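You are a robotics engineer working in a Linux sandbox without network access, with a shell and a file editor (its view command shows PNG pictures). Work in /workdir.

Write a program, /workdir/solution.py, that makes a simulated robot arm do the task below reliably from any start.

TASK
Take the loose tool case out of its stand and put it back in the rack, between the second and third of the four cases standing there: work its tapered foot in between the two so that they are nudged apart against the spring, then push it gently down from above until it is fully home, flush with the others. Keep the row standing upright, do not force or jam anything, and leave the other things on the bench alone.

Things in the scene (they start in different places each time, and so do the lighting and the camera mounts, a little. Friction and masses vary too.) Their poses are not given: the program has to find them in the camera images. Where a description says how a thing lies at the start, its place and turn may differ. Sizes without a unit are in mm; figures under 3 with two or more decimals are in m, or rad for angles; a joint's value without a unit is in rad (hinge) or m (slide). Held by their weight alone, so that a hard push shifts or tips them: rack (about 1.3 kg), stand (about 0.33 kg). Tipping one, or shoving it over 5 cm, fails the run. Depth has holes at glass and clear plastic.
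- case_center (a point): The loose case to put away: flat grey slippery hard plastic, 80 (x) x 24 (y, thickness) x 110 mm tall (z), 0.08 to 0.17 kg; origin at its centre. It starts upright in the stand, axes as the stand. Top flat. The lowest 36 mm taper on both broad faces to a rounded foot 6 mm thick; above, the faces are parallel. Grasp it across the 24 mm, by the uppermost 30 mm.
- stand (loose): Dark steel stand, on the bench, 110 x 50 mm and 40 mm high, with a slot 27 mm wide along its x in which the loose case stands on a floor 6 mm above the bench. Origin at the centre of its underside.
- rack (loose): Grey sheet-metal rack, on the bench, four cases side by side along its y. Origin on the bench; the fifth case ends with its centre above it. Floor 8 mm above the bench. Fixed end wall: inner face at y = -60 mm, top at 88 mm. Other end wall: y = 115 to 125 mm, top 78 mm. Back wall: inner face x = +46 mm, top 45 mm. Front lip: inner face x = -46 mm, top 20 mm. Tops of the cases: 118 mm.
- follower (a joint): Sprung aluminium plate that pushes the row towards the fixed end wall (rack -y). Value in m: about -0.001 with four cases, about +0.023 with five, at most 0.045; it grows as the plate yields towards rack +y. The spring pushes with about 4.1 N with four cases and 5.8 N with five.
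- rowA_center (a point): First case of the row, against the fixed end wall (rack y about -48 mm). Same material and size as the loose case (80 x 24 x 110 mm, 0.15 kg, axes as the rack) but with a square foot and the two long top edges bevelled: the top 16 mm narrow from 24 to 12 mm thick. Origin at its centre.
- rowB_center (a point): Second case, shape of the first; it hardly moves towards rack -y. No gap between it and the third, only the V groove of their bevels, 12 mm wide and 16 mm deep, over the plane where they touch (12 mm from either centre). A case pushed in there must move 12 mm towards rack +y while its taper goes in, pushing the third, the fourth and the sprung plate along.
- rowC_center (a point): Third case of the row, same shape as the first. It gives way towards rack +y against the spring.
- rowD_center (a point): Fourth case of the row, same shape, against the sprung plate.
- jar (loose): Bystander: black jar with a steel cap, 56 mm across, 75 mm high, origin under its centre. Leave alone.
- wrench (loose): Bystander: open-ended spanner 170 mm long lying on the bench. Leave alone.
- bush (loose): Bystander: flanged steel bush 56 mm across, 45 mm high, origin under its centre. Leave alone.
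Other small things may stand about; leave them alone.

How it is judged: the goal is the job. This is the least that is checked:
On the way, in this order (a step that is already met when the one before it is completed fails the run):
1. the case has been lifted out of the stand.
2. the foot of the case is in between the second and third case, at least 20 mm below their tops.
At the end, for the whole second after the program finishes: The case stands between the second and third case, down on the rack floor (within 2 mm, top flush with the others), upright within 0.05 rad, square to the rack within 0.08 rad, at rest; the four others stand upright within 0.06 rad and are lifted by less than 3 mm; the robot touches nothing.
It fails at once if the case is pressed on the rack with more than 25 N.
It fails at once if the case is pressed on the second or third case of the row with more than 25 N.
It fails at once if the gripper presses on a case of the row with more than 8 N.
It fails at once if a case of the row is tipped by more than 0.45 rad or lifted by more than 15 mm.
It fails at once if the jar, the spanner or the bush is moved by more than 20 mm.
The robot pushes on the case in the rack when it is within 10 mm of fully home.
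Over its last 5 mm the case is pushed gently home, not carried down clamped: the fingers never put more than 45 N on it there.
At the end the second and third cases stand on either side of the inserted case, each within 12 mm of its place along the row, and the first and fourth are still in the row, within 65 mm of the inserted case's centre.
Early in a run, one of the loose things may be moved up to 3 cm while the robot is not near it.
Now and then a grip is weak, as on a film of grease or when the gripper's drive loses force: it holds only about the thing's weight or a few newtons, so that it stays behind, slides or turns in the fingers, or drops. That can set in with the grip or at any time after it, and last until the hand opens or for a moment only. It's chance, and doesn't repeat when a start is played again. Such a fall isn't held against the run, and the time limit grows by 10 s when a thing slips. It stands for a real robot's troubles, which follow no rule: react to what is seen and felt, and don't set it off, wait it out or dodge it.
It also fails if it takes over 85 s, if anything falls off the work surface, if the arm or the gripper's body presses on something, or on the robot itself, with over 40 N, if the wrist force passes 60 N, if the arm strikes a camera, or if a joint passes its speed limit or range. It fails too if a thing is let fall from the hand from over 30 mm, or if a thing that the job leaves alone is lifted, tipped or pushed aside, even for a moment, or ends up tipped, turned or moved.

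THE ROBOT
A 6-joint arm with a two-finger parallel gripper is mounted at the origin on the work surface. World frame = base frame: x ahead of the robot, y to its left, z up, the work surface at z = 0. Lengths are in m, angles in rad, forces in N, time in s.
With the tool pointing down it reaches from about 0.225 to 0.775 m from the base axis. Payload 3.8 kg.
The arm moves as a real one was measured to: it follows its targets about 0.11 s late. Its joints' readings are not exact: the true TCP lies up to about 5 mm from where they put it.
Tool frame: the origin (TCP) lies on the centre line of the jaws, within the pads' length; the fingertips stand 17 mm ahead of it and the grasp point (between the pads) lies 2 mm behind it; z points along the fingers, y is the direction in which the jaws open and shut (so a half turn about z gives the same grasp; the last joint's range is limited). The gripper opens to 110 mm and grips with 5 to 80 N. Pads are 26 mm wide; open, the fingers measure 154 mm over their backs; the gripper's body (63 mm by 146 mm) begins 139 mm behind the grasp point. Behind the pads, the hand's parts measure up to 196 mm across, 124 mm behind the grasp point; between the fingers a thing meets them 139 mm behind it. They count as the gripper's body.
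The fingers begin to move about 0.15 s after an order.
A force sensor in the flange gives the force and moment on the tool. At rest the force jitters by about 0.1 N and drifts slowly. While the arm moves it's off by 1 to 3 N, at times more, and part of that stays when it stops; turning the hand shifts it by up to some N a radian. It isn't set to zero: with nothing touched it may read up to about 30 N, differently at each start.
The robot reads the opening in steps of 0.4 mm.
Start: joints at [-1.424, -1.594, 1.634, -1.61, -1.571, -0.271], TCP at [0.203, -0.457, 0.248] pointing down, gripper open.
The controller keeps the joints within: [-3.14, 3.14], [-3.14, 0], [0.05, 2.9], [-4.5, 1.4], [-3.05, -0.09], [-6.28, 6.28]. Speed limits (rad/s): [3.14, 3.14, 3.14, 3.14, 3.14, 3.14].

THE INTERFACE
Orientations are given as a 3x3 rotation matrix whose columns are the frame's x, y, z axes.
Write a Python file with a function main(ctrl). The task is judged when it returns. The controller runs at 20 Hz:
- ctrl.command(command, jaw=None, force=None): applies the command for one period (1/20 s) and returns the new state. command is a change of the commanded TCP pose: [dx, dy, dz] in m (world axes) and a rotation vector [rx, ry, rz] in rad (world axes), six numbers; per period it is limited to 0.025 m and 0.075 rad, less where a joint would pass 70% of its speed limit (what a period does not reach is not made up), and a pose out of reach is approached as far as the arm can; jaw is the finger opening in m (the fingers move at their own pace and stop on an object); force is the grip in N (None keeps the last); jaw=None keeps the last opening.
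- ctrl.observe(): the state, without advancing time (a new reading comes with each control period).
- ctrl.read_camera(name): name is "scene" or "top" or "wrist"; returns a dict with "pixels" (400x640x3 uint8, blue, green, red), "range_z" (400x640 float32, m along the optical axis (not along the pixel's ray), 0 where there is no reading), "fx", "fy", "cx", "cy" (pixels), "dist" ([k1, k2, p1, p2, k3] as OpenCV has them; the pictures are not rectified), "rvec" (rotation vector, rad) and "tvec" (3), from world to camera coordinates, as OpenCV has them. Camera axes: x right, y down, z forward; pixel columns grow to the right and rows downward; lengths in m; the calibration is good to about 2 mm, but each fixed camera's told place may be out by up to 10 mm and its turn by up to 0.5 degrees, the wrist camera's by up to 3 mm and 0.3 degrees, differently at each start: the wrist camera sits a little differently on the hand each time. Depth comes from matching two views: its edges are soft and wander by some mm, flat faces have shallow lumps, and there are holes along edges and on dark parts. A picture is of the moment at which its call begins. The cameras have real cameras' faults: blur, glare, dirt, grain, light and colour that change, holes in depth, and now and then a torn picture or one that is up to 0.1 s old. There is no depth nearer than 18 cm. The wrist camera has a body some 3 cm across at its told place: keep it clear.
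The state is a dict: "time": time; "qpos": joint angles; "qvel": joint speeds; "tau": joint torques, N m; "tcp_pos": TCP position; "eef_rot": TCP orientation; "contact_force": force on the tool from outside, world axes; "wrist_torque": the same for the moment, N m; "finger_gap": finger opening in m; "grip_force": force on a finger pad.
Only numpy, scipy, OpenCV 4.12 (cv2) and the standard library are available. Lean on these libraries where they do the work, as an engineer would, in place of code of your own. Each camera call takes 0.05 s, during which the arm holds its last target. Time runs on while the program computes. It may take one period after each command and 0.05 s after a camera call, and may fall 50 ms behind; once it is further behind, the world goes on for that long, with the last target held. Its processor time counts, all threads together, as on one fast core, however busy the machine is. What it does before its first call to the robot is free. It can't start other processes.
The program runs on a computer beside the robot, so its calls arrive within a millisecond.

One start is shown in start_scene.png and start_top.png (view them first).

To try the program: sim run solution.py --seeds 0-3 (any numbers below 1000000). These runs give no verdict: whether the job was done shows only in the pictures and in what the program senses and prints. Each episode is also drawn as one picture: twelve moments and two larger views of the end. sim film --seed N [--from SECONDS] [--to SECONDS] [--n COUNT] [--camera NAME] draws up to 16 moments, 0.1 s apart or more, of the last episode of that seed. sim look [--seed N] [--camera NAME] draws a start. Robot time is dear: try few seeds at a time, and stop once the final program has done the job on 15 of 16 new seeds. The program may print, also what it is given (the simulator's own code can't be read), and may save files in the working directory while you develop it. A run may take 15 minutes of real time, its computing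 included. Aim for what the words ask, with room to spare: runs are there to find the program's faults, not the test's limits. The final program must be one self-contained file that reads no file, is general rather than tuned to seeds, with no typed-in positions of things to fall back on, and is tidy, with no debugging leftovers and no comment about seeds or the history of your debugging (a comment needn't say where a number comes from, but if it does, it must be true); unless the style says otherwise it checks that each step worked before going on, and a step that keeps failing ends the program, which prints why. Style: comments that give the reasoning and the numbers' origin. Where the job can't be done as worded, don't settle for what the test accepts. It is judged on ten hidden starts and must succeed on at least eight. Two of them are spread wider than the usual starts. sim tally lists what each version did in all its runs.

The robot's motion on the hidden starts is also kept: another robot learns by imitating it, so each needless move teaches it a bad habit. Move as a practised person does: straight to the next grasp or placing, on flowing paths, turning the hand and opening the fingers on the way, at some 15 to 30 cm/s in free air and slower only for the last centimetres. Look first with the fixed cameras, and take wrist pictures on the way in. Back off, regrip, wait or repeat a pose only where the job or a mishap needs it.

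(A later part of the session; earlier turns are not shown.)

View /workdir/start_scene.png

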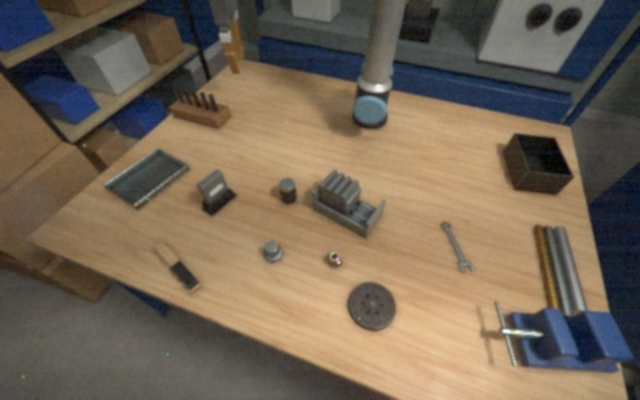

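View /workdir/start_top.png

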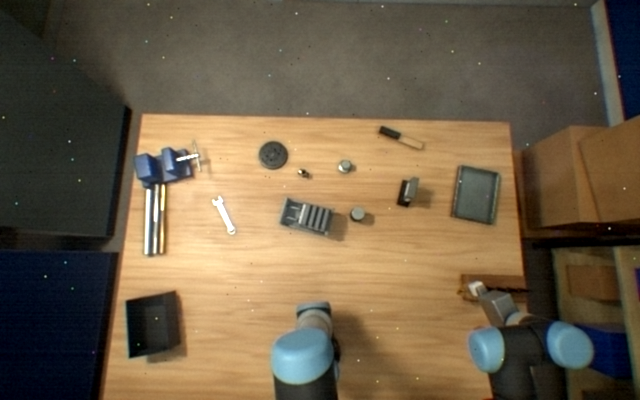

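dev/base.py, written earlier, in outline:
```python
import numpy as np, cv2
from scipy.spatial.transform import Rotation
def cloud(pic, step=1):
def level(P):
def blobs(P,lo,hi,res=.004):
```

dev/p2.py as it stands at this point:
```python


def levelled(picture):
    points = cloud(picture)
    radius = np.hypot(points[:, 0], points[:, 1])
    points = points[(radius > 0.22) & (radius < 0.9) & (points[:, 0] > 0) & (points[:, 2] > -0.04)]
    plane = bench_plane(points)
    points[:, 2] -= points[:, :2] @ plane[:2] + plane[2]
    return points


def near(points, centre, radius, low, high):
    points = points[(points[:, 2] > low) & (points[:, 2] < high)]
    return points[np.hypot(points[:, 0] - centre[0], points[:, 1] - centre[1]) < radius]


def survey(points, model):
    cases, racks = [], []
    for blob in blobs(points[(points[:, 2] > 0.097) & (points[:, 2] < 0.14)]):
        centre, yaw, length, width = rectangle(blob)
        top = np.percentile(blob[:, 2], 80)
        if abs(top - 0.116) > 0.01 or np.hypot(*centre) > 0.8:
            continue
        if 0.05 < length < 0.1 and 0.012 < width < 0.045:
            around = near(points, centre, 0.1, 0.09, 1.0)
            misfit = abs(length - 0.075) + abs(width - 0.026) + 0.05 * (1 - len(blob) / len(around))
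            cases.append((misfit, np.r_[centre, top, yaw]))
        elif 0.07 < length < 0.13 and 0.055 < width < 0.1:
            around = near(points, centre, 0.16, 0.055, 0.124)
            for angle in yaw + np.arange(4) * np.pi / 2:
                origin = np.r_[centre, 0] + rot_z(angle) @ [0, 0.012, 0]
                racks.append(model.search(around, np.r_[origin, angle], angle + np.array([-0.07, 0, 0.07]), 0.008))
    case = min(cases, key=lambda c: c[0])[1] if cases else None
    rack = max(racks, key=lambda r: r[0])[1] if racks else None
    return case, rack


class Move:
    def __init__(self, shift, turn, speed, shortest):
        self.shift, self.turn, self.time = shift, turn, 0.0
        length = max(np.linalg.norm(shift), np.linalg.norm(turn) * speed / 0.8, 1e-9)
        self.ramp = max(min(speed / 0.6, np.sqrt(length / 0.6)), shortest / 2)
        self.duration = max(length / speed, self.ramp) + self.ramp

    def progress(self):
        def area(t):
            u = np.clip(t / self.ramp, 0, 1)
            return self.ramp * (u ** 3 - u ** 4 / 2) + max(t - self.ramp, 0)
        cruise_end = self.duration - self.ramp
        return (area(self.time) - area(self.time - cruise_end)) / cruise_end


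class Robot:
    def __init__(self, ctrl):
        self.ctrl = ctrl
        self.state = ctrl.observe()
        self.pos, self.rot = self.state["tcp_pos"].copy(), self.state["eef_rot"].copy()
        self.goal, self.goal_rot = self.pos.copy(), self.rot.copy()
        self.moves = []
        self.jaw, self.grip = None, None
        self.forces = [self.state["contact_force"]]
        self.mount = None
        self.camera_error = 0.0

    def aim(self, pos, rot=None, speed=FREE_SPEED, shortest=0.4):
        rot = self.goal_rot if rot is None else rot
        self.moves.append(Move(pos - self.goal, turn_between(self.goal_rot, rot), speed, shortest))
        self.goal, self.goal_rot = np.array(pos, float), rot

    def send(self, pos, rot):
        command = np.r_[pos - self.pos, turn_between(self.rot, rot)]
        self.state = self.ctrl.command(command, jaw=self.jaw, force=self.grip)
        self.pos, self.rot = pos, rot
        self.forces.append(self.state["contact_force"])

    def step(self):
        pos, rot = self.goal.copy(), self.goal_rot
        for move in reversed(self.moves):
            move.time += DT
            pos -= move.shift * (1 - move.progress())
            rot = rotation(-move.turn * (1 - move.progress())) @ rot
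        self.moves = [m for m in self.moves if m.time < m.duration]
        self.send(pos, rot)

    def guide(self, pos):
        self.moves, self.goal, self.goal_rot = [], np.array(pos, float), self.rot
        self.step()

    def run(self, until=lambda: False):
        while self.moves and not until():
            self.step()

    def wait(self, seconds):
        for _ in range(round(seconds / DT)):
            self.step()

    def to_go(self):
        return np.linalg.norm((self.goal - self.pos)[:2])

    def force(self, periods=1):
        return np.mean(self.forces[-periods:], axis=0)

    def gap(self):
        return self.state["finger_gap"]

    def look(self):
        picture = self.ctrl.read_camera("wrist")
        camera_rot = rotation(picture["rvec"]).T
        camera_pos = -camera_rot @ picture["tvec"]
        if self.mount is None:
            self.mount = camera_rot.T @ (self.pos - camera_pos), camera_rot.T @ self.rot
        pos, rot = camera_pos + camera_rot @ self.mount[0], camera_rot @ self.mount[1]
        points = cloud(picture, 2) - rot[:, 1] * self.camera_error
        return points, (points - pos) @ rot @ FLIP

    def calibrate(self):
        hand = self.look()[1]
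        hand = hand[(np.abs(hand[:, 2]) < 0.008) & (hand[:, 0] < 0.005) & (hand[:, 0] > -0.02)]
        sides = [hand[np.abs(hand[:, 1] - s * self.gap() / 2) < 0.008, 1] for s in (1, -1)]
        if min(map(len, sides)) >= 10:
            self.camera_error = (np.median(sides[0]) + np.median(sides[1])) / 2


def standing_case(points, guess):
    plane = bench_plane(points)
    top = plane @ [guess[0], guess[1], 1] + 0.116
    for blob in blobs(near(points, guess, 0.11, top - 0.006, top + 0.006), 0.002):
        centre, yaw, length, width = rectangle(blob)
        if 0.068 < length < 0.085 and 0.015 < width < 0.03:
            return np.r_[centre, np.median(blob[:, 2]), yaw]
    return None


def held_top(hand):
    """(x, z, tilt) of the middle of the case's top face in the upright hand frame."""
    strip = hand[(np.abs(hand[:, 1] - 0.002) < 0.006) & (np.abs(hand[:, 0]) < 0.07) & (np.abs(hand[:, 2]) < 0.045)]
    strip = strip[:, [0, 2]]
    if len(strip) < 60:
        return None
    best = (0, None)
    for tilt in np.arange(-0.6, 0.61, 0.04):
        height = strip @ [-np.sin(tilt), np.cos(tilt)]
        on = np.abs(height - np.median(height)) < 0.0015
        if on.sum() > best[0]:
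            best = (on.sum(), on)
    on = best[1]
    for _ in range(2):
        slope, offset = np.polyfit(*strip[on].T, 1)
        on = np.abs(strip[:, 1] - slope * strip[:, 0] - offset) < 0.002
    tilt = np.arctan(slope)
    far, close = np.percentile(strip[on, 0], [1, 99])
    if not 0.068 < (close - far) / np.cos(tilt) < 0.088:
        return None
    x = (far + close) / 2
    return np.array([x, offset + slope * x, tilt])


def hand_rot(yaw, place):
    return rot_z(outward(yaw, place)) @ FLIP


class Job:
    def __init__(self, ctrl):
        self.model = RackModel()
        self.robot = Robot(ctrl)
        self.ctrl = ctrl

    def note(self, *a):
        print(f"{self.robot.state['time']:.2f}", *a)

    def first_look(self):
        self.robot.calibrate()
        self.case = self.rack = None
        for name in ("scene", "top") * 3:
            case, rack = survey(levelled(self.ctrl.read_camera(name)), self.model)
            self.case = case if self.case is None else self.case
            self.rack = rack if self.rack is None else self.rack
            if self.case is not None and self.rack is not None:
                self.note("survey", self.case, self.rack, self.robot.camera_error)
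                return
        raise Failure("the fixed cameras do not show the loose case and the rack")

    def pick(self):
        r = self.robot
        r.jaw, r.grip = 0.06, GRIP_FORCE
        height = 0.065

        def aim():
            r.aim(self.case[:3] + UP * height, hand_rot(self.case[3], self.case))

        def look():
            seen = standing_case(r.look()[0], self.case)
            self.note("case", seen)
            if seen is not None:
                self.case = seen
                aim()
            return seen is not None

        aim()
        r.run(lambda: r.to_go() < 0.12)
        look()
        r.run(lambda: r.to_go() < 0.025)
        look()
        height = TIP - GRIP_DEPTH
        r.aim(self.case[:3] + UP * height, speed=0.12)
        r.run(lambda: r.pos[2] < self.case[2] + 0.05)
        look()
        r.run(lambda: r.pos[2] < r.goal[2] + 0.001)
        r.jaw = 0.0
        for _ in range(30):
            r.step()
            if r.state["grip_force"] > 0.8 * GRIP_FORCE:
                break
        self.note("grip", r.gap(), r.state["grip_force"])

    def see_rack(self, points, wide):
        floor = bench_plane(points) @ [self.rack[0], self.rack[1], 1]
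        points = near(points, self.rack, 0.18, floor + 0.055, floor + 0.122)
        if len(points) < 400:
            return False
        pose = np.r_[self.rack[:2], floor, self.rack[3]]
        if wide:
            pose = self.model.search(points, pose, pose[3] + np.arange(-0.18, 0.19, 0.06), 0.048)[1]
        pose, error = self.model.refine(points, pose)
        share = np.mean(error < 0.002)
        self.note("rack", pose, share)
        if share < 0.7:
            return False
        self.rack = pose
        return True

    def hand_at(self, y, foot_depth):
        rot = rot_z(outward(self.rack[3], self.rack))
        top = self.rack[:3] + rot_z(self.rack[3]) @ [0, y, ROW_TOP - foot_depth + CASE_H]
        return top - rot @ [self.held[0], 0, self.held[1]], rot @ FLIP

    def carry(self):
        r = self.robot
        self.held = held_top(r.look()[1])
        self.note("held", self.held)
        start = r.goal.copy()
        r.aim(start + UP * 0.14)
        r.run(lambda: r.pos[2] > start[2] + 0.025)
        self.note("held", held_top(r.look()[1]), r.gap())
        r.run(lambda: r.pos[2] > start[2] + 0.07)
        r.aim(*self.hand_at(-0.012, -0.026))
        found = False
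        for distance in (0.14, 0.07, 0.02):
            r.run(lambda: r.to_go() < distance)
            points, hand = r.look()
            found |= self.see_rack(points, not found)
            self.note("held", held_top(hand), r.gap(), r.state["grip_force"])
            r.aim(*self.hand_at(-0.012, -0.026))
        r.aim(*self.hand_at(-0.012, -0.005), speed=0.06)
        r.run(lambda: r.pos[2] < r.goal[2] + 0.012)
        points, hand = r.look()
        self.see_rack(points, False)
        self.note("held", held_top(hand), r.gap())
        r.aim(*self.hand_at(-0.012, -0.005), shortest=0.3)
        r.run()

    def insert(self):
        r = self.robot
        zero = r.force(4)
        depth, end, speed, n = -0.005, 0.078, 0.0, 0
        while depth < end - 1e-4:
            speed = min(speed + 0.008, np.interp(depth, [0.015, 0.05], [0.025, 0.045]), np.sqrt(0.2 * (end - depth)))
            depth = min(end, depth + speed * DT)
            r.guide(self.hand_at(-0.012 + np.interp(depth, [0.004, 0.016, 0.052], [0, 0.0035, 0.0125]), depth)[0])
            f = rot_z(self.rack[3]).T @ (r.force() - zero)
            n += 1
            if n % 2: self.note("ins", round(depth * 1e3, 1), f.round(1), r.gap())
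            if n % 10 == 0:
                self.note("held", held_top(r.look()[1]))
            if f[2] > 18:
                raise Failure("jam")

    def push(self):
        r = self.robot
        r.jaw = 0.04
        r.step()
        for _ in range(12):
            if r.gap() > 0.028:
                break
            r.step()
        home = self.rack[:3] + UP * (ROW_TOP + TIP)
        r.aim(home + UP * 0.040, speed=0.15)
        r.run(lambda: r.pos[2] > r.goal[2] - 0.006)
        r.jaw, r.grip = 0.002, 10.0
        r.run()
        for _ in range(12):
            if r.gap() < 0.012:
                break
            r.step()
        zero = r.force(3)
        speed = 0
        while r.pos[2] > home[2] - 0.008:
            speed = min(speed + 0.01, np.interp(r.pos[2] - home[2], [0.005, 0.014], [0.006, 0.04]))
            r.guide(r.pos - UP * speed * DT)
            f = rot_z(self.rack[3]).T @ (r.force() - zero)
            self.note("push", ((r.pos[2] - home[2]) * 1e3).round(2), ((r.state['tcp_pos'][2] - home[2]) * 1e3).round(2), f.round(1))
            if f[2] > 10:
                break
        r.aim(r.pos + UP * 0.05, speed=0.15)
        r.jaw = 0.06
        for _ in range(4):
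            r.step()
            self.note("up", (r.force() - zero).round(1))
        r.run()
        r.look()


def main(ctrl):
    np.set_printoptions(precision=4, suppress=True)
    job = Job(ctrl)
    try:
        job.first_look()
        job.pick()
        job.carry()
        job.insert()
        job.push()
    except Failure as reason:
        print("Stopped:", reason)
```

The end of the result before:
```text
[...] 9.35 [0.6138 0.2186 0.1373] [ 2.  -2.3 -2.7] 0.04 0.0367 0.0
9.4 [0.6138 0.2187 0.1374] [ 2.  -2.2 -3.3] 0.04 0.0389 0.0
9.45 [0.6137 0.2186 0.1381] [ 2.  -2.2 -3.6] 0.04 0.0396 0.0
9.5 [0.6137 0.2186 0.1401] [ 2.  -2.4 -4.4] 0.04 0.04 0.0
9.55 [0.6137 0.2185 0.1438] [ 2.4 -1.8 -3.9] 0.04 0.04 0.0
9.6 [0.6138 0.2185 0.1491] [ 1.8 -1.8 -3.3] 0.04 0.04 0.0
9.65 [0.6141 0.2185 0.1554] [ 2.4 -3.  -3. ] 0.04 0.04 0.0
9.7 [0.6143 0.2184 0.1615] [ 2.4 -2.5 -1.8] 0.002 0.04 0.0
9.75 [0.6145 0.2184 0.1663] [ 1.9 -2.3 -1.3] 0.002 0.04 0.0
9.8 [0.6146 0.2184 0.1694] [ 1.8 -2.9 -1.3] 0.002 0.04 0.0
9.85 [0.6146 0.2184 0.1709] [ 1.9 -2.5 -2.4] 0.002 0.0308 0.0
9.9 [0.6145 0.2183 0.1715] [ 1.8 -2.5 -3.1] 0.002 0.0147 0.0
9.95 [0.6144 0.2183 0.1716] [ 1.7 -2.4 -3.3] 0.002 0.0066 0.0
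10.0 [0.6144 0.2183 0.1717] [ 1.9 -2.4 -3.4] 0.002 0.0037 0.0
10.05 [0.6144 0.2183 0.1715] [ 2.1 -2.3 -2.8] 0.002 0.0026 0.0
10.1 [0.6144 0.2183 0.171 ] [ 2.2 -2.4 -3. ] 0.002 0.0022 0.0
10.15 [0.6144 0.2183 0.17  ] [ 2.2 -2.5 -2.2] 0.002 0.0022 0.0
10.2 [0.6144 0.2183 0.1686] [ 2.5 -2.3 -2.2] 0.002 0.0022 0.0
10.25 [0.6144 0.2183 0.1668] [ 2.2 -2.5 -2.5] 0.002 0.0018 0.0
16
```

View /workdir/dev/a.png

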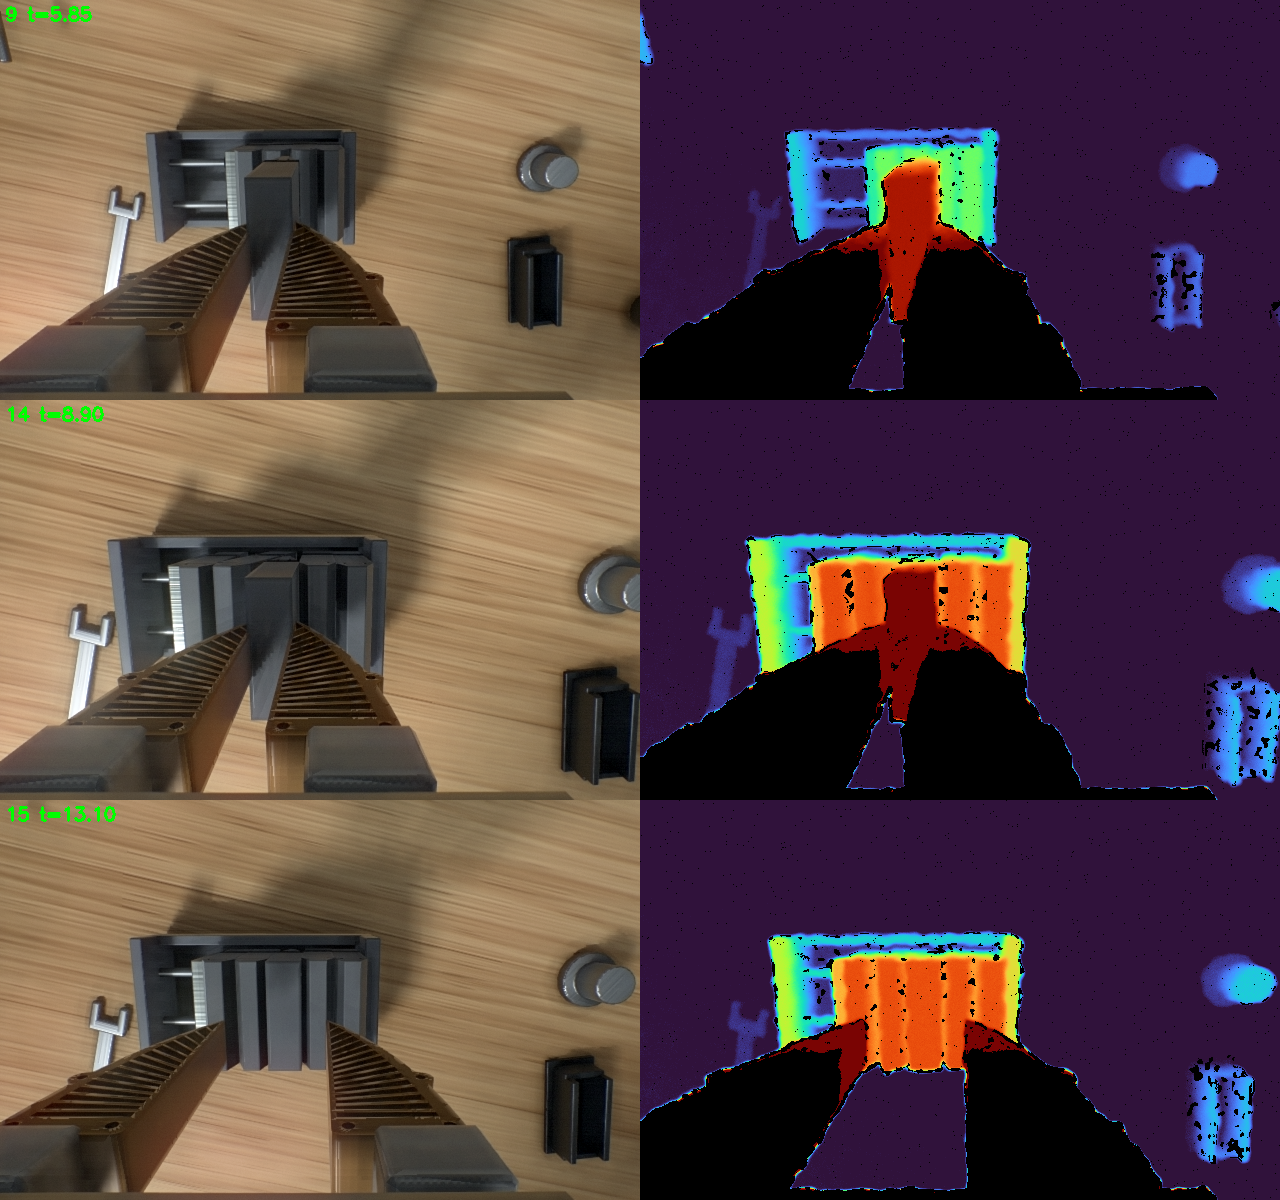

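```bash
cd /workdir; sed -i 's/if n % 2: self.note("ins"/if n % 6==0: self.note("ins"/; s/            self.note("push"/            if f[2]>5 or len(r.forces)%10==0: self.note("push"/; /self.note("up"/d' dev/p2.py; cat dev/p1.py dev/p2.py dev/rec.py > dev/x.py; sim run dev/x.py --seeds 2-11 > dev/o1.txt; grep -E "seed|peaks|None|Stop|saved|Error|grip" dev/o1.txt; grep -E "ran|held" dev/o1.txt | awk '/ran/{printf "\n%s %s ",$1,$2;next}{gsub(/[][]/," ");printf "%.1f ",$4*1000}'
```

```text
seed 2: ran (14.1 s)
  peaks (forces smoothed over 0.04 s; joint_speed as a share of its limit): {'wrist_N': 11.04, 'joint_speed': 0.28}
    3.20 grip 0.022019999999999998 39.941655247222855
    saved 4
seed 3: ran (13.55 s)
  peaks (forces smoothed over 0.04 s; joint_speed as a share of its limit): {'wrist_N': 13.62, 'joint_speed': 0.21}
    2.85 grip 0.022019999999999998 39.91713936414101
    saved 2
seed 4: ran (13.55 s)
  peaks (forces smoothed over 0.04 s; joint_speed as a share of its limit): {'wrist_N': 12.7, 'joint_speed': 0.22}
    2.85 grip 0.022019999999999998 39.96517080676924
    saved 3
seed 5: ran (14.55 s)
  peaks (forces smoothed over 0.04 s; joint_speed as a share of its limit): {'wrist_N': 11.91, 'joint_speed': 0.2}
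    2.90 grip 0.022019999999999998 39.93970211415217
    saved 5
seed 6: ran (15.0 s)
  peaks (forces smoothed over 0.04 s; joint_speed as a share of its limit): {'wrist_N': 11.37, 'joint_speed': 0.2}
    3.25 grip 0.022019999999999998 39.98023373465003
    saved 9
seed 7: ran (14.95 s)
  peaks (forces smoothed over 0.04 s; joint_speed as a share of its limit): {'wrist_N': 10.31, 'joint_speed': 0.2}
    3.00 grip 0.022019999999999998 39.860593750872795
    saved 8
seed 8: ran (14.3 s)
  peaks (forces smoothed over 0.04 s; joint_speed as a share of its limit): {'wrist_N': 11.14, 'joint_speed': 0.2}
    3.10 grip 0.022019999999999998 39.91837479816468
    saved 6
seed 9: ran (15.05 s)
  peaks (forces smoothed over 0.04 s; joint_speed as a share of its limit): {'wrist_N': 11.77, 'joint_speed': 0.21}
    1.80 case None
    3.40 grip 0.022019999999999998 39.99539961546361
    saved 7
seed 10: ran (13.85 s)
  peaks (forces smoothed over 0.04 s; joint_speed as a share of its limit): {'wrist_N': 11.03, 'joint_speed': 0.33}
    3.15 grip 0.022019999999999998 39.96209715158329
    saved 10
seed 11: ran (15.2 s)
  peaks (forces smoothed over 0.04 s; joint_speed as a share of its limit): {'wrist_N': 10.61, 'joint_speed': 0.22}
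    3.15 grip 0.022019999999999998 39.97680750407994
    saved 11
seed 2 drawn, picture: /workdir/pics/film_24_2.png
seed 3 drawn, picture: /workdir/pics/film_24_3.png
seed 4 drawn, picture: /workdir/pics/film_24_4.png
seed 5 drawn, picture: /workdir/pics/film_24_5.png
seed 6 drawn, picture: /workdir/pics/film_24_6.png
seed 7 drawn, picture: /workdir/pics/film_24_7.png
seed 8 drawn, picture: /workdir/pics/film_24_8.png
seed 9 drawn, picture: /workdir/pics/film_24_9.png
seed 10 drawn, picture: /workdir/pics/film_24_10.png
seed 11 drawn, picture: /workdir/pics/film_24_11.png

seed 2: 9.4 9.4 9.4 9.3 9.4 9.4 9.4 9.4 9.4 9.4 9.4 
seed 3: 9.6 9.5 9.5 9.5 9.6 9.5 9.5 9.5 9.5 9.5 9.4 
seed 4: 9.6 9.4 9.6 9.5 9.5 9.5 9.5 9.5 9.5 9.5 9.5 
seed 5: 9.4 9.3 9.4 9.4 9.4 9.5 9.3 9.4 9.4 9.4 9.4 
seed 6: 9.2 9.2 9.3 9.3 9.3 9.2 9.3 14.2 14.9 14.9 15.0 
seed 7: 9.3 7.3 7.4 7.4 7.4 7.4 7.4 7.5 7.5 7.5 7.5 
seed 8: 9.5 9.5 9.5 9.6 9.5 9.6 9.5 9.6 9.6 9.6 9.6 
seed 9: 9.2 9.2 9.2 9.2 9.2 9.2 9.2 9.2 9.2 9.2 9.2 
seed 10: 9.2 9.3 9.3 9.3 9.2 9.2 9.2 9.2 9.2 9.2 9.2 
seed 11: 9.1 9.1 6.5 6.5 6.5 6.5 6.6 6.6 6.7 6.6 6.7
```

```bash
cd /workdir/dev; awk '/^seed 6: /,/^seed 8: /' o1.txt; awk '/^seed 11: /,/drawn/' o1.txt; python3 -c "
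import pickle,numpy as np
for i in range(2,12):
  log,pics=pickle.load(open(f'r{i}.pkl','rb'))
  print(i,[(round(s['time'],2),round(s['grip_force'],1),round(s['finger_gap']*1e3,1)) for c,j,f,s in log if j==0 and s['finger_gap']<.025 and (abs(s['grip_force']-40)>1 or abs(s['finger_gap']-.022)>.0002)])
"; grep -E "ins|push" o1.txt | grep -E "ins (1[0-9]|2[0-9]|5[0-9]|6[0-9])" | head -50
```

```text
seed 6: ran (15.0 s)
  peaks (forces smoothed over 0.04 s; joint_speed as a share of its limit): {'wrist_N': 11.37, 'joint_speed': 0.2}
  printed:
    0.00 survey [ 0.6446 -0.2696  0.1166  0.04  ] [0.6136 0.1025 0.     6.2524] -0.0007172575405069229
    1.70 case [ 0.635  -0.2708  0.1155 -0.0108]
    2.10 case [ 0.6355 -0.2718  0.1149 -0.0108]
    2.40 case [ 0.6349 -0.2717  0.1148 -0.0108]
    3.25 grip 0.022019999999999998 39.98023373465003
    3.25 held [ 0.0013  0.0092 -0.005 ]
    3.65 held [ 0.0012  0.0092 -0.0084] 0.022019999999999998
    4.95 rack [0.6077 0.0997 0.0006 6.2213] 0.8735135135135135
    4.95 held [ 0.0013  0.0093 -0.005 ] 0.022019999999999998 39.97804992530291
    5.25 rack [ 0.6071  0.0997 -0.      6.2205] 0.9178386380458919
    5.25 held [ 0.0013  0.0093 -0.007 ] 0.022019999999999998 39.978052187216235
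    5.50 rack [ 0.6069  0.0997 -0.0004  6.2319] 0.9191102123356926
    5.50 held [ 0.0021  0.0093 -0.0083] 0.022019999999999998 27.206649738339287
    5.85 rack [ 0.6062  0.0998 -0.0009  6.2245] 0.9011990407673861
    5.85 held [ 0.0011  0.0092 -0.006 ] 0.022019999999999998
    6.50 ins 1.2 [-0.  -0.1 -0.3] 0.022019999999999998
    6.70 held [ 0.0017  0.0093 -0.0085]
    6.85 ins 8.7 [ 0.2 -0.3  0.6] 0.022019999999999998
    7.15 ins 16.2 [ 0.3 -1.8  5.2] 0.022386999999999997
    7.25 held [ 0.0017  0.0142 -0.0095]
    7.50 ins 24.4 [ 0.  -1.9  8.9] 0.021653
    7.80 ins 34.2 [ 0.  -2.3  5.1] 0.021653
    7.80 held [ 0.0013  0.0149 -0.0096]
    8.15 ins 45.8 [-0.2 -3.2  5.1] 0.021653
    8.35 held [ 0.0018  0.0149 -0.0104]
    8.50 ins 59.1 [-0.  -1.4  5.5] 0.021653
    8.80 ins 72.3 [ 0.2 -0.5  5.3] 0.021653
    8.90 held [ 0.0013  0.015  -0.0112]
    10.25 push 31.0 35.09 [ 0.4 -0.3  0.4]
    10.75 push 11.19 15.32 [-0.2 -1.   1.3]
    11.25 push 4.27 5.06 [ 0.2 -0.4  1.5]
    11.75 push 1.27 2.02 [ 0.4 -0.3  1.9]
    12.25 push -1.73 -0.97 [ 0.1 -0.6  1.4]
    12.75 push -4.73 -3.68 [ 0.6 -0.5  4.8]
    12.80 push -5.03 -3.89 [ 0.6 -0.5  5.6]
    12.85 push -5.33 -4.1 [ 0.6 -0.6  6.3]
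    12.90 push -5.63 -4.31 [ 0.8 -0.1  7.3]
    12.95 push -5.93 -4.5 [ 0.9 -0.3  8.6]
    13.00 push -6.23 -4.7 [ 0.5 -0.3  9.7]
    13.05 push -6.53 -4.89 [ 0.8 -0.2 10.6]
    saved 9
seed 7: ran (14.95 s)
  peaks (forces smoothed over 0.04 s; joint_speed as a share of its limit): {'wrist_N': 10.31, 'joint_speed': 0.2}
  printed:
    0.00 survey [ 0.5552 -0.2601  0.1163 -0.3308] [0.5508 0.265  0.     6.1224] 0.0008573334858397105
    1.40 case [ 0.5579 -0.261   0.114  -0.3108]
    1.85 case [ 0.5571 -0.2615  0.1135 -0.2908]
    2.15 case [ 0.5583 -0.2625  0.1133 -0.3508]
    3.00 grip 0.022019999999999998 39.860593750872795
    3.00 held [ 0.0005  0.0093 -0.0097]
    3.40 held [ 0.0006  0.0073 -0.0093] 0.021286
    5.25 rack [ 0.5515  0.26   -0.0014  6.1474] 0.9067258883248731
    5.25 held [-0.0003  0.0074 -0.0074] 0.021286 39.998448712134916
    5.55 rack [ 0.5517  0.2598 -0.002   6.1393] 0.9014972419227738
    5.55 held [ 0.0006  0.0074 -0.0078] 0.021286 39.99844476390278
    5.80 rack [ 0.552   0.2596 -0.0025  6.1468] 0.9140010487676979
    5.80 held [ 0.0007  0.0074 -0.0103] 0.021286 39.99848891055237
    6.15 rack [ 0.5518  0.2594 -0.0027  6.1373] 0.9228637413394919
    6.15 held [ 0.0007  0.0074 -0.0097] 0.021286
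    6.80 ins 1.2 [-0.4 -0.4  0.3] 0.021286
    7.00 held [ 0.0009  0.0074 -0.0126]
    7.15 ins 8.7 [-0.5 -1.6  1.5] 0.021286
    7.45 ins 16.2 [-0.3 -1.5 10.2] 0.021286
    7.55 held [-0.      0.0075 -0.01  ]
    7.80 ins 24.4 [-0.  -1.1  6.3] 0.021286
    8.10 ins 34.2 [-0.5 -1.3  5.8] 0.021286
    8.10 held [ 0.0004  0.0075 -0.0118]
    8.45 ins 45.8 [-0.2 -1.6  6.1] 0.021286
    8.65 held [ 0.0003  0.0075 -0.0097]
    8.80 ins 59.1 [-0.5 -2.8  5.8] 0.021286
    9.10 ins 72.3 [ 0.1 -2.8  4.9] 0.021286
    9.20 held [ 0.0003  0.0075 -0.0097]
    10.75 push 23.0 27.22 [-0.4 -0.2  2.7]
    11.25 push 6.78 8.99 [-0.4 -0.1  2.7]
    11.75 push 3.07 3.9 [ 0.4 -0.5  2.8]
    12.25 push 0.07 0.9 [ 0.5 -0.3  2.8]
    12.75 push -2.93 -1.88 [ 0.5 -0.   5.5]
    12.80 push -3.23 -2.09 [ 0.7 -0.1  6.4]
    12.85 push -3.53 -2.3 [ 0.8 -0.   7. ]
    12.90 push -3.83 -2.51 [ 1.  -0.1  8.2]
    12.95 push -4.13 -2.71 [ 0.8 -0.2  9.1]
    13.00 push -4.43 -2.91 [ 1.  -0.5 10.3]
    saved 8
seed 8: ran (14.3 s)
seed 11: ran (15.2 s)
  peaks (forces smoothed over 0.04 s; joint_speed as a share of its limit): {'wrist_N': 10.61, 'joint_speed': 0.22}
  printed:
    0.00 survey [ 0.5622 -0.3378  0.1132  0.22  ] [0.4181 0.2448 0.     6.0324] -0.0008411447349227358
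    1.50 case [ 0.5574 -0.3318  0.1127 -0.0308]
    2.00 case [ 0.558  -0.3323  0.1124 -0.0108]
    2.30 case [ 0.5582 -0.3323  0.1122 -0.0308]
    3.15 grip 0.022019999999999998 39.97680750407994
    3.15 held [ 0.0002  0.0091 -0.0014]
    3.55 held [ 0.0002  0.0091 -0.0041] 0.022019999999999998
    5.65 rack [ 0.4176  0.2496 -0.0019  6.0392] 0.9105351170568562
    5.65 held [ 0.0011  0.0065 -0.0233] 0.021286 40.00168078237948
    5.95 rack [ 0.4172  0.2496 -0.0024  6.0489] 0.8987341772151899
    5.95 held [ 0.0007  0.0065 -0.0275] 0.021286 39.99941272740216
    6.20 rack [ 0.4175  0.2496 -0.0027  6.0555] 0.878345498783455
    6.20 held [ 0.0012  0.0065 -0.0274] 0.021286 39.99942796003779
    6.55 rack [ 0.416   0.2501 -0.0028  6.0515] 0.9231132075471699
    6.55 held [ 0.0004  0.0065 -0.0278] 0.021286
    7.20 ins 1.2 [-0.2 -0.2  0.5] 0.021286
    7.40 held [ 0.001   0.0066 -0.0275]
    7.55 ins 8.7 [-0.4 -0.8  0.9] 0.021286
    7.85 ins 16.2 [-0.2 -0.2 10.7] 0.021286
    7.95 held [ 0.0008  0.0066 -0.0166]
    8.20 ins 24.4 [ 0.2 -0.3  6.2] 0.021286
    8.50 ins 34.2 [ 0.1 -0.1  6.1] 0.021286
    8.50 held [ 0.0009  0.0067 -0.021 ]
    8.85 ins 45.8 [-0.2 -0.5  7.6] 0.021286
    9.05 held [ 0.0007  0.0066 -0.0199]
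    9.20 ins 59.1 [ 0.3 -1.3  6.7] 0.021286
    9.50 ins 72.3 [ 0.4 -1.1  5.3] 0.021286
    9.60 held [ 0.0006  0.0067 -0.0214]
    10.75 push 38.5 39.8 [-0.1 -0.  -0. ]
    11.25 push 19.0 23.32 [-0.2 -0.7  2. ]
    11.75 push 5.63 7.12 [ 0.2 -0.3  2.4]
    12.25 push 2.47 3.26 [-0.3 -0.3  2.6]
    12.75 push -0.53 0.25 [-0.2 -0.3  2.1]
    13.05 push -2.33 -1.34 [ 0.5 -0.5  5.7]
    13.10 push -2.63 -1.55 [ 0.3 -0.5  6.9]
    13.15 push -2.93 -1.78 [ 0.4 -0.6  7.9]
    13.20 push -3.23 -1.99 [ 0.4 -0.7  8.7]
    13.25 push -3.53 -2.2 [-0. -1. 10.]
    saved 11
seed 2 drawn, picture: /workdir/pics/film_24_2.png
2 []
3 []
4 []
5 []
6 []
7 []
8 [(3.2, 15.9, 22.8), (3.25, 13.4, 23.1), (3.3, 40.0, 21.3), (3.35, 40.0, 21.3), (3.4, 40.0, 21.3), (3.5, 40.0, 21.3), (3.55, 40.0, 21.3), (3.6, 40.0, 21.3), (3.65, 40.0, 21.3), (3.7, 40.0, 21.3), (3.75, 40.0, 21.3), (3.8, 40.0, 21.3), (3.85, 40.0, 21.3), (3.9, 40.0, 21.3), (3.95, 40.0, 21.3), (4.0, 40.0, 21.3), (4.05, 40.0, 21.3), (4.1, 40.0, 21.3), (4.15, 40.0, 21.3), (4.2, 40.0, 21.3), (4.25, 40.0, 21.3), (4.3, 40.0, 21.3), (4.35, 40.0, 21.3), (4.4, 40.0, 21.3), (4.45, 40.0, 21.3), (4.5, 40.0, 21.3), (4.55, 40.0, 21.3), (4.6, 40.0, 21.3), (4.65, 40.0, 21.3), (4.7, 40.0, 21.3), (4.75, 40.0, 21.3), (4.8, 40.0, 21.3), (4.85, 40.0, 21.3), (4.9, 40.0, 21.3), (4.95, 40.0, 21.3), (5.0, 40.0, 21.3), (5.05, 40.0, 21.3), (5.1, 40.0, 21.3), (5.15, 40.0, 21.3), (5.2, 40.0, 21.3), (5.25, 40.0, 21.3), (5.35, 40.0, 21.3), (5.4, 40.0, 21.3), (5.45, 40.0, 21.3), (5.5, 40.0, 21.3), (5.55, 40.0, 21.3), (5.65, 40.0, 21.3), (5.7, 40.0, 21.3), (5.75, 40.0, 21.3), (5.8, 40.0, 21.3), (5.9, 40.0, 21.3), (5.95, 40.0, 21.3), (6.0, 40.0, 21.3), (6.05, 40.0, 21.3), (6.1, 40.0, 21.3), (6.15, 40.0, 21.3), (6.25, 40.0, 21.3), (6.3, 40.0, 21.3), (6.35, 40.0, 21.3), (6.4, 40.0, 21.3), (6.45, 40.0, 21.3), (6.5, 40.0, 21.3), (6.55, 40.0, 21.3), (6.6, 40.0, 21.3), (6.65, 40.0, 21.3), (6.7, 40.0, 21.3), (6.75, 40.0, 21.3), (6.8, 40.0, 21.3), (6.85, 40.0, 21.3), (6.9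, 40.0, 21.3), (6.95, 40.0, 21.3), (7.0, 40.0, 21.3), (7.1, 40.0, 21.3), (7.15, 40.0, 21.3), (7.2, 40.0, 21.3), (7.25, 40.0, 21.3), (7.3, 40.0, 21.3), (7.35, 40.0, 21.3), (7.4, 40.0, 21.3), (7.45, 40.0, 21.3), (7.5, 40.0, 21.3), (7.55, 40.0, 21.3), (7.65, 40.0, 21.3), (7.7, 40.0, 21.3), (7.75, 40.0, 21.3), (7.8, 40.0, 21.3), (7.85, 40.0, 21.3), (7.9, 40.0, 21.3), (7.95, 40.0, 21.3), (8.0, 40.0, 21.3), (8.05, 40.0, 21.3), (8.1, 40.0, 21.3), (8.2, 40.0, 21.3), (8.25, 40.0, 21.3), (8.3, 40.0, 21.3), (8.35, 40.0, 21.3), (8.4, 40.0, 21.3), (8.45, 40.0, 21.3), (8.5, 40.0, 21.3), (8.55, 40.0, 21.3), (8.6, 40.0, 21.3), (8.65, 40.0, 21.3), (8.75, 40.0, 21.3), (8.8, 40.0, 21.3), (8.85, 40.0, 21.3), (8.9, 40.0, 21.3), (8.95, 40.0, 21.3), (9.0, 40.0, 21.3), (9.05, 40.0, 21.3), (9.1, 40.0, 21.3), (9.15, 40.0, 21.3), (9.2, 40.0, 21.3), (9.3, 40.0, 21.3), (9.35, 40.0, 21.3), (9.4, 40.0, 21.3)]
9 [(5.4, 32.7, 21.7), (5.45, 27.8, 22.0), (5.5, 27.2, 22.0), (5.6, 27.1, 22.0), (5.65, 27.1, 22.0), (5.7, 27.1, 22.0), (5.75, 27.1, 22.0), (5.8, 27.1, 22.0), (5.85, 27.1, 22.0), (5.95, 27.1, 22.0), (6.0, 27.1, 22.0), (6.05, 27.1, 22.0), (6.1, 27.1, 22.0), (6.15, 27.1, 22.0), (6.2, 27.1, 22.0), (6.25, 27.1, 22.0), (6.3, 27.1, 22.0), (6.35, 27.1, 22.0), (6.4, 27.1, 22.0), (6.45, 27.1, 22.0), (6.5, 27.1, 22.0), (6.55, 27.1, 22.0), (6.6, 27.1, 22.0), (6.65, 27.1, 22.0), (6.7, 27.1, 22.0), (6.8, 27.1, 22.0), (6.85, 27.1, 22.0), (6.9, 27.1, 22.0), (6.95, 27.1, 22.0), (7.0, 27.1, 22.0), (7.05, 27.1, 22.0), (7.1, 27.1, 22.0), (7.15, 27.1, 22.4), (7.2, 27.1, 22.4), (7.25, 27.1, 22.4), (7.35, 40.0, 21.7), (7.4, 40.0, 21.7), (7.45, 40.0, 21.7), (7.5, 40.0, 21.7), (7.55, 40.0, 21.7), (7.6, 39.9, 21.7), (7.65, 40.0, 21.7), (7.7, 40.0, 21.7), (7.75, 40.0, 21.7), (7.8, 40.0, 21.7), (7.9, 40.0, 21.7), (7.95, 40.0, 21.7), (8.0, 40.0, 21.7), (8.05, 40.0, 21.7), (8.1, 40.0, 21.7), (8.15, 40.0, 21.7), (8.2, 40.0, 21.7), (8.25, 40.0, 21.7), (8.3, 40.0, 21.7), (8.35, 40.0, 21.7), (8.45, 40.0, 21.7), (8.5, 39.9, 21.7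), (8.55, 39.9, 21.7), (8.6, 39.9, 21.7), (8.65, 39.9, 21.7), (8.7, 39.9, 21.7), (8.75, 39.9, 21.7), (8.8, 39.9, 21.7), (8.85, 39.9, 21.7), (8.9, 39.9, 21.7), (9.0, 39.9, 21.7), (9.05, 39.9, 21.7), (9.1, 39.9, 21.7)]
10 []
11 [(5.5, 22.2, 22.4), (5.55, 9.3, 23.5), (5.6, 8.4, 23.5), (5.65, 40.0, 21.3), (5.75, 40.0, 21.3), (5.8, 40.0, 21.3), (5.85, 40.0, 21.3), (5.9, 40.0, 21.3), (5.95, 40.0, 21.3), (6.05, 40.0, 21.3), (6.1, 40.0, 21.3), (6.15, 40.0, 21.3), (6.2, 40.0, 21.3), (6.3, 40.0, 21.3), (6.35, 40.0, 21.3), (6.4, 40.0, 21.3), (6.45, 40.0, 21.3), (6.5, 40.0, 21.3), (6.55, 40.0, 21.3), (6.65, 40.0, 21.3), (6.7, 40.0, 21.3), (6.75, 40.0, 21.3), (6.8, 40.0, 21.3), (6.85, 40.0, 21.3), (6.9, 40.0, 21.3), (6.95, 40.0, 21.3), (7.0, 40.0, 21.3), (7.05, 40.0, 21.3), (7.1, 40.0, 21.3), (7.15, 40.0, 21.3), (7.2, 40.0, 21.3), (7.25, 40.0, 21.3), (7.3, 40.0, 21.3), (7.35, 40.0, 21.3), (7.4, 40.0, 21.3), (7.5, 40.0, 21.3), (7.55, 40.0, 21.3), (7.6, 40.0, 21.3), (7.65, 40.0, 21.3), (7.7, 40.0, 21.3), (7.75, 40.0, 21.3), (7.8, 40.0, 21.3), (7.85, 40.0, 21.3), (7.9, 40.0, 21.3), (7.95, 40.0, 21.3), (8.05, 40.0, 21.3), (8.1, 40.0, 21.3), (8.15, 40.0, 21.3), (8.2, 40.0, 21.3), (8.25, 40.0, 21.3), (8.3, 40.0, 21.3), (8.35, 40.0, 21.3), (8.4, 40.0, 21.3), (8.45, 40.0, 21.3), (8.5, 40.0, 21.3), (8.6, 40.0, 21.3), (8.65, 40.0, 21.3), (8.7, 40.0, 21.3), (8.75, 40.0, 21.3), (8.8, 40.0, 21.3), (8.85, 40.0, 21.3), (8.9, 40.0, 21.3), (8.95, 40.0, 21.3), (9.0, 40.0, 21.3), (9.05, 40.0, 21.3), (9.15, 40.0, 21.3), (9.2, 40.0, 21.3), (9.25, 40.0, 21.3), (9.3, 40.0, 21.3), (9.35, 40.0, 21.3), (9.4, 40.0, 21.3), (9.45, 40.0, 21.3), (9.5, 40.0, 21.3), (9.55, 40.0, 21.3), (9.6, 40.0, 21.3), (9.7, 40.0, 21.3), (9.75, 40.0, 21.3), (9.8, 40.0, 21.3)]
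    7.05 ins 16.2 [ 0.1 -2.5  7.7] 0.022019999999999998
    7.40 ins 24.4 [ 0.  -1.3  6.5] 0.022019999999999998
    8.40 ins 59.1 [ 0.5 -1.   6.3] 0.022019999999999998
    6.20 ins 16.2 [-0.1 -4.1  6.6] 0.022019999999999998
    6.55 ins 24.4 [-0.3 -2.9  5.2] 0.022019999999999998
    7.55 ins 59.1 [ 0.1 -4.4  4.5] 0.022019999999999998
    6.75 ins 16.2 [-0.4 -4.1  5.4] 0.022019999999999998
    7.10 ins 24.4 [-0.4 -4.   4.3] 0.022019999999999998
    8.10 ins 59.1 [-0.4 -5.5  4. ] 0.022019999999999998
    7.45 ins 16.2 [-0.6 -4.   6. ] 0.022019999999999998
    7.80 ins 24.4 [-0.5 -2.7  5.5] 0.022019999999999998
    8.80 ins 59.1 [-0.1 -2.7  5.4] 0.022019999999999998
    7.15 ins 16.2 [ 0.3 -1.8  5.2] 0.022386999999999997
    7.50 ins 24.4 [ 0.  -1.9  8.9] 0.021653
    8.50 ins 59.1 [-0.  -1.4  5.5] 0.021653
    7.45 ins 16.2 [-0.3 -1.5 10.2] 0.021286
    7.80 ins 24.4 [-0.  -1.1  6.3] 0.021286
    8.80 ins 59.1 [-0.5 -2.8  5.8] 0.021286
    7.15 ins 16.2 [-0.1 -1.9  8.1] 0.022019999999999998
    7.50 ins 24.4 [ 0.3 -0.6  7.4] 0.022019999999999998
    8.50 ins 59.1 [-0.2 -1.1  5.7] 0.022019999999999998
    7.60 ins 16.2 [-0.6 -4.5  6.2] 0.022019999999999998
    7.95 ins 24.4 [-0.1 -3.8  5.3] 0.022019999999999998
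    8.95 ins 59.1 [-0.7 -3.7  4.9] 0.022019999999999998
    6.80 ins 16.2 [ 0.2 -4.4  5. ] 0.022019999999999998
    7.15 ins 24.4 [ 0.5 -3.6  3.8] 0.022019999999999998
    8.15 ins 59.1 [-0.3 -3.4  4.8] 0.022019999999999998
    7.85 ins 16.2 [-0.2 -0.2 10.7] 0.021286
    8.20 ins 24.4 [ 0.2 -0.3  6.2] 0.021286
    9.20 ins 59.1 [ 0.3 -1.3  6.7] 0.021286
```

```bash
cd /workdir/dev; cat > t5.py <<'E'
from base import *;import pickle,v
import sys;sys.path.insert(0,'.')
log,pics=pickle.load(open('r0.pkl','rb'));pics=pics[1:]
T=[]
for i in(13,14,15):
    P=cloud(pics[i][2]);c,s=np.cos(.1),np.sin(.1);Q=(P-[.5736,-.2312,-.0042])@np.array([[c,-s,0],[s,c,0],[0,0,1]])
    Q=Q[(abs(Q[:,0])<.07)&(abs(Q[:,1])<.04)&(Q[:,2]<.06)]
    G=np.zeros((300,700,3),np.uint8);m=abs(Q[:,1])<.006;G[((.055-Q[m,2])*5e3).astype(int).clip(0,299),((Q[m,0]+.07)*5e3).astype(int)]=255
    H=np.zeros((300,700,3),np.uint8);m=abs(Q[:,0])<.03;H[((.055-Q[m,2])*5e3).astype(int).clip(0,299),((Q[m,1]+.07)*5e3).astype(int)]=255
    for X in(G,H):X[:,::50]|=np.uint8([0,0,120])
    T.append(np.hstack([G,H]))
a=cv2.resize(pics[15][2]['pixels'][50:190,370:510],(700,700),interpolation=2)
log,p1=pickle.load(open('r1.pkl','rb'));b=cv2.resize(p1[15][2]['pixels'][250:400,490:640],(700,700),interpolation=2)
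g=lambda a:np.uint8(255*(a/255)**.5)
cv2.imwrite('a.png',np.vstack(T+[np.hstack([g(a),g(b)])]))
E
python3 t5.py
```

View /workdir/dev/a.png

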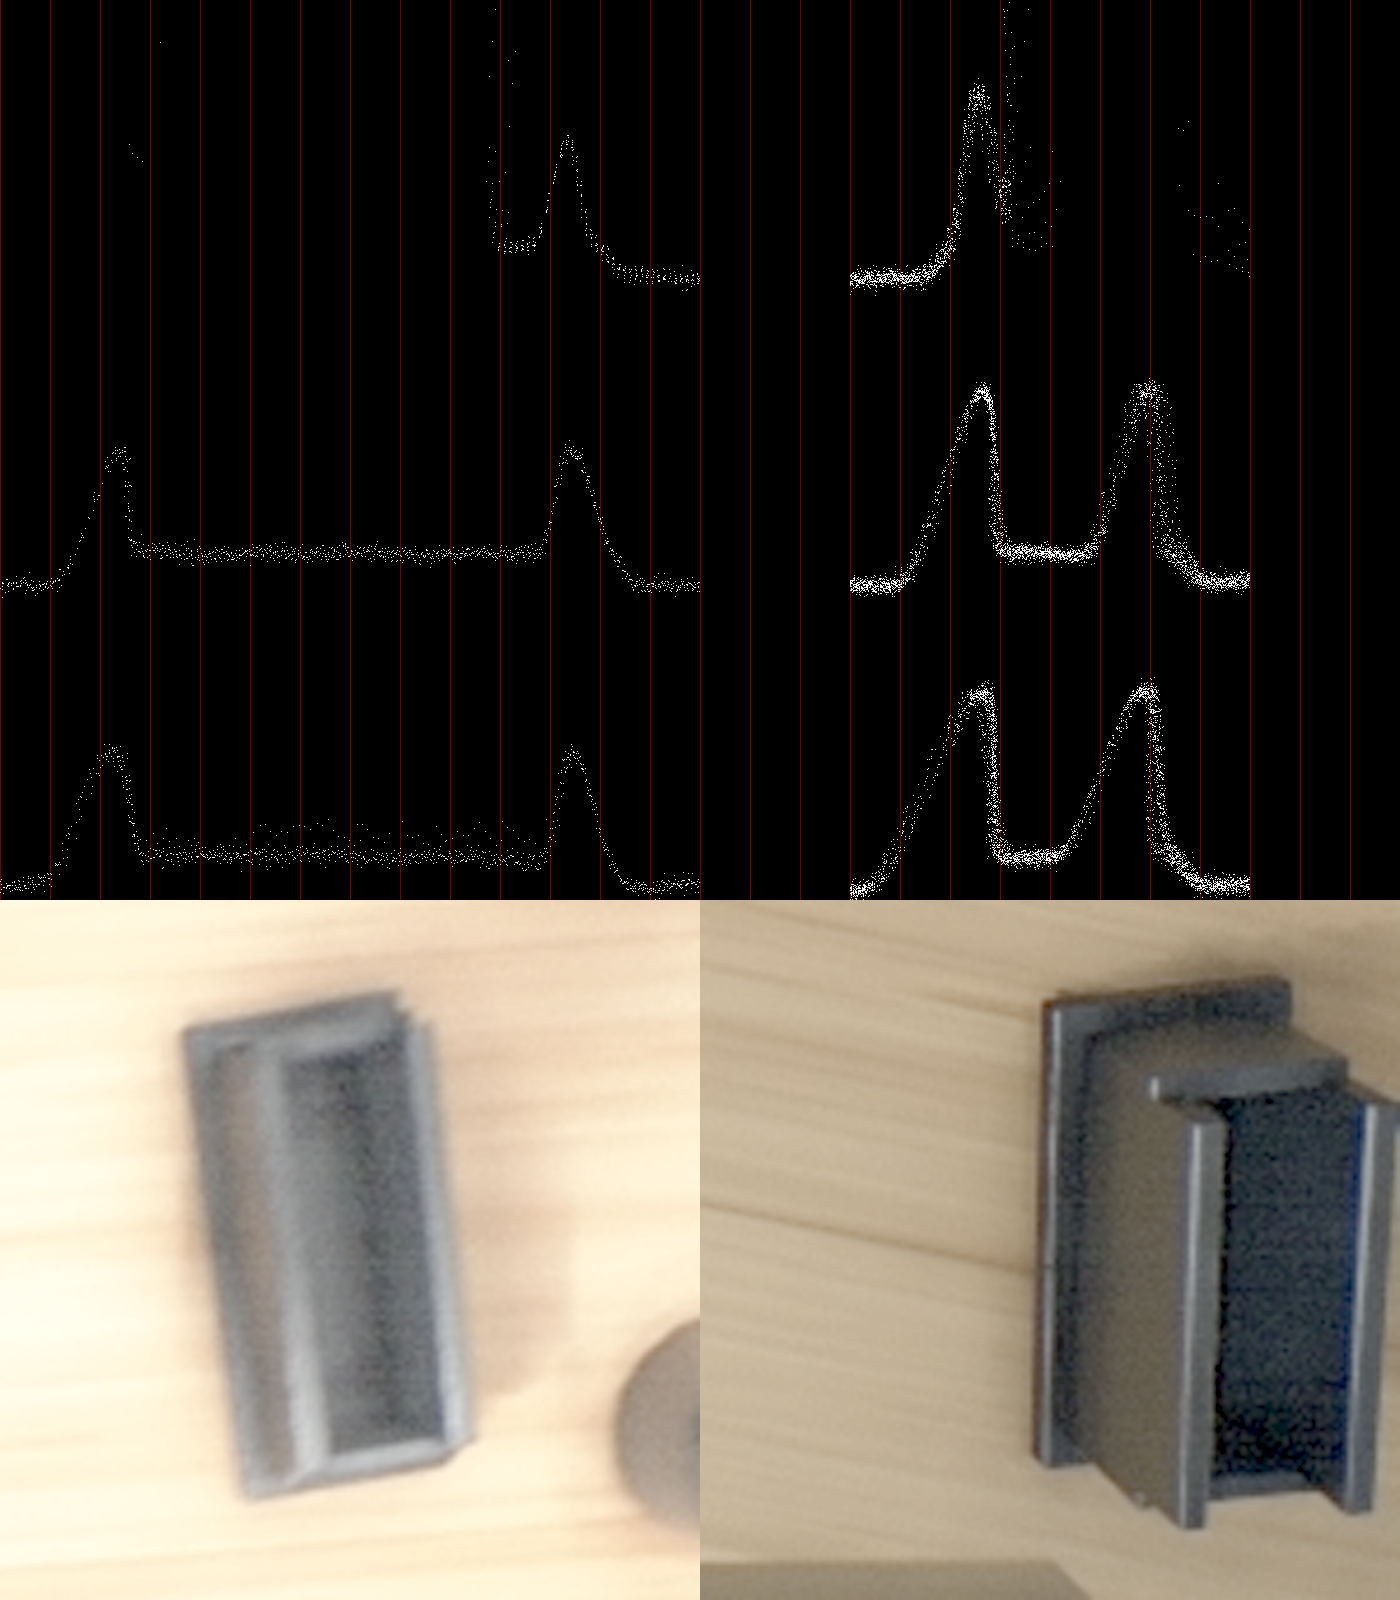

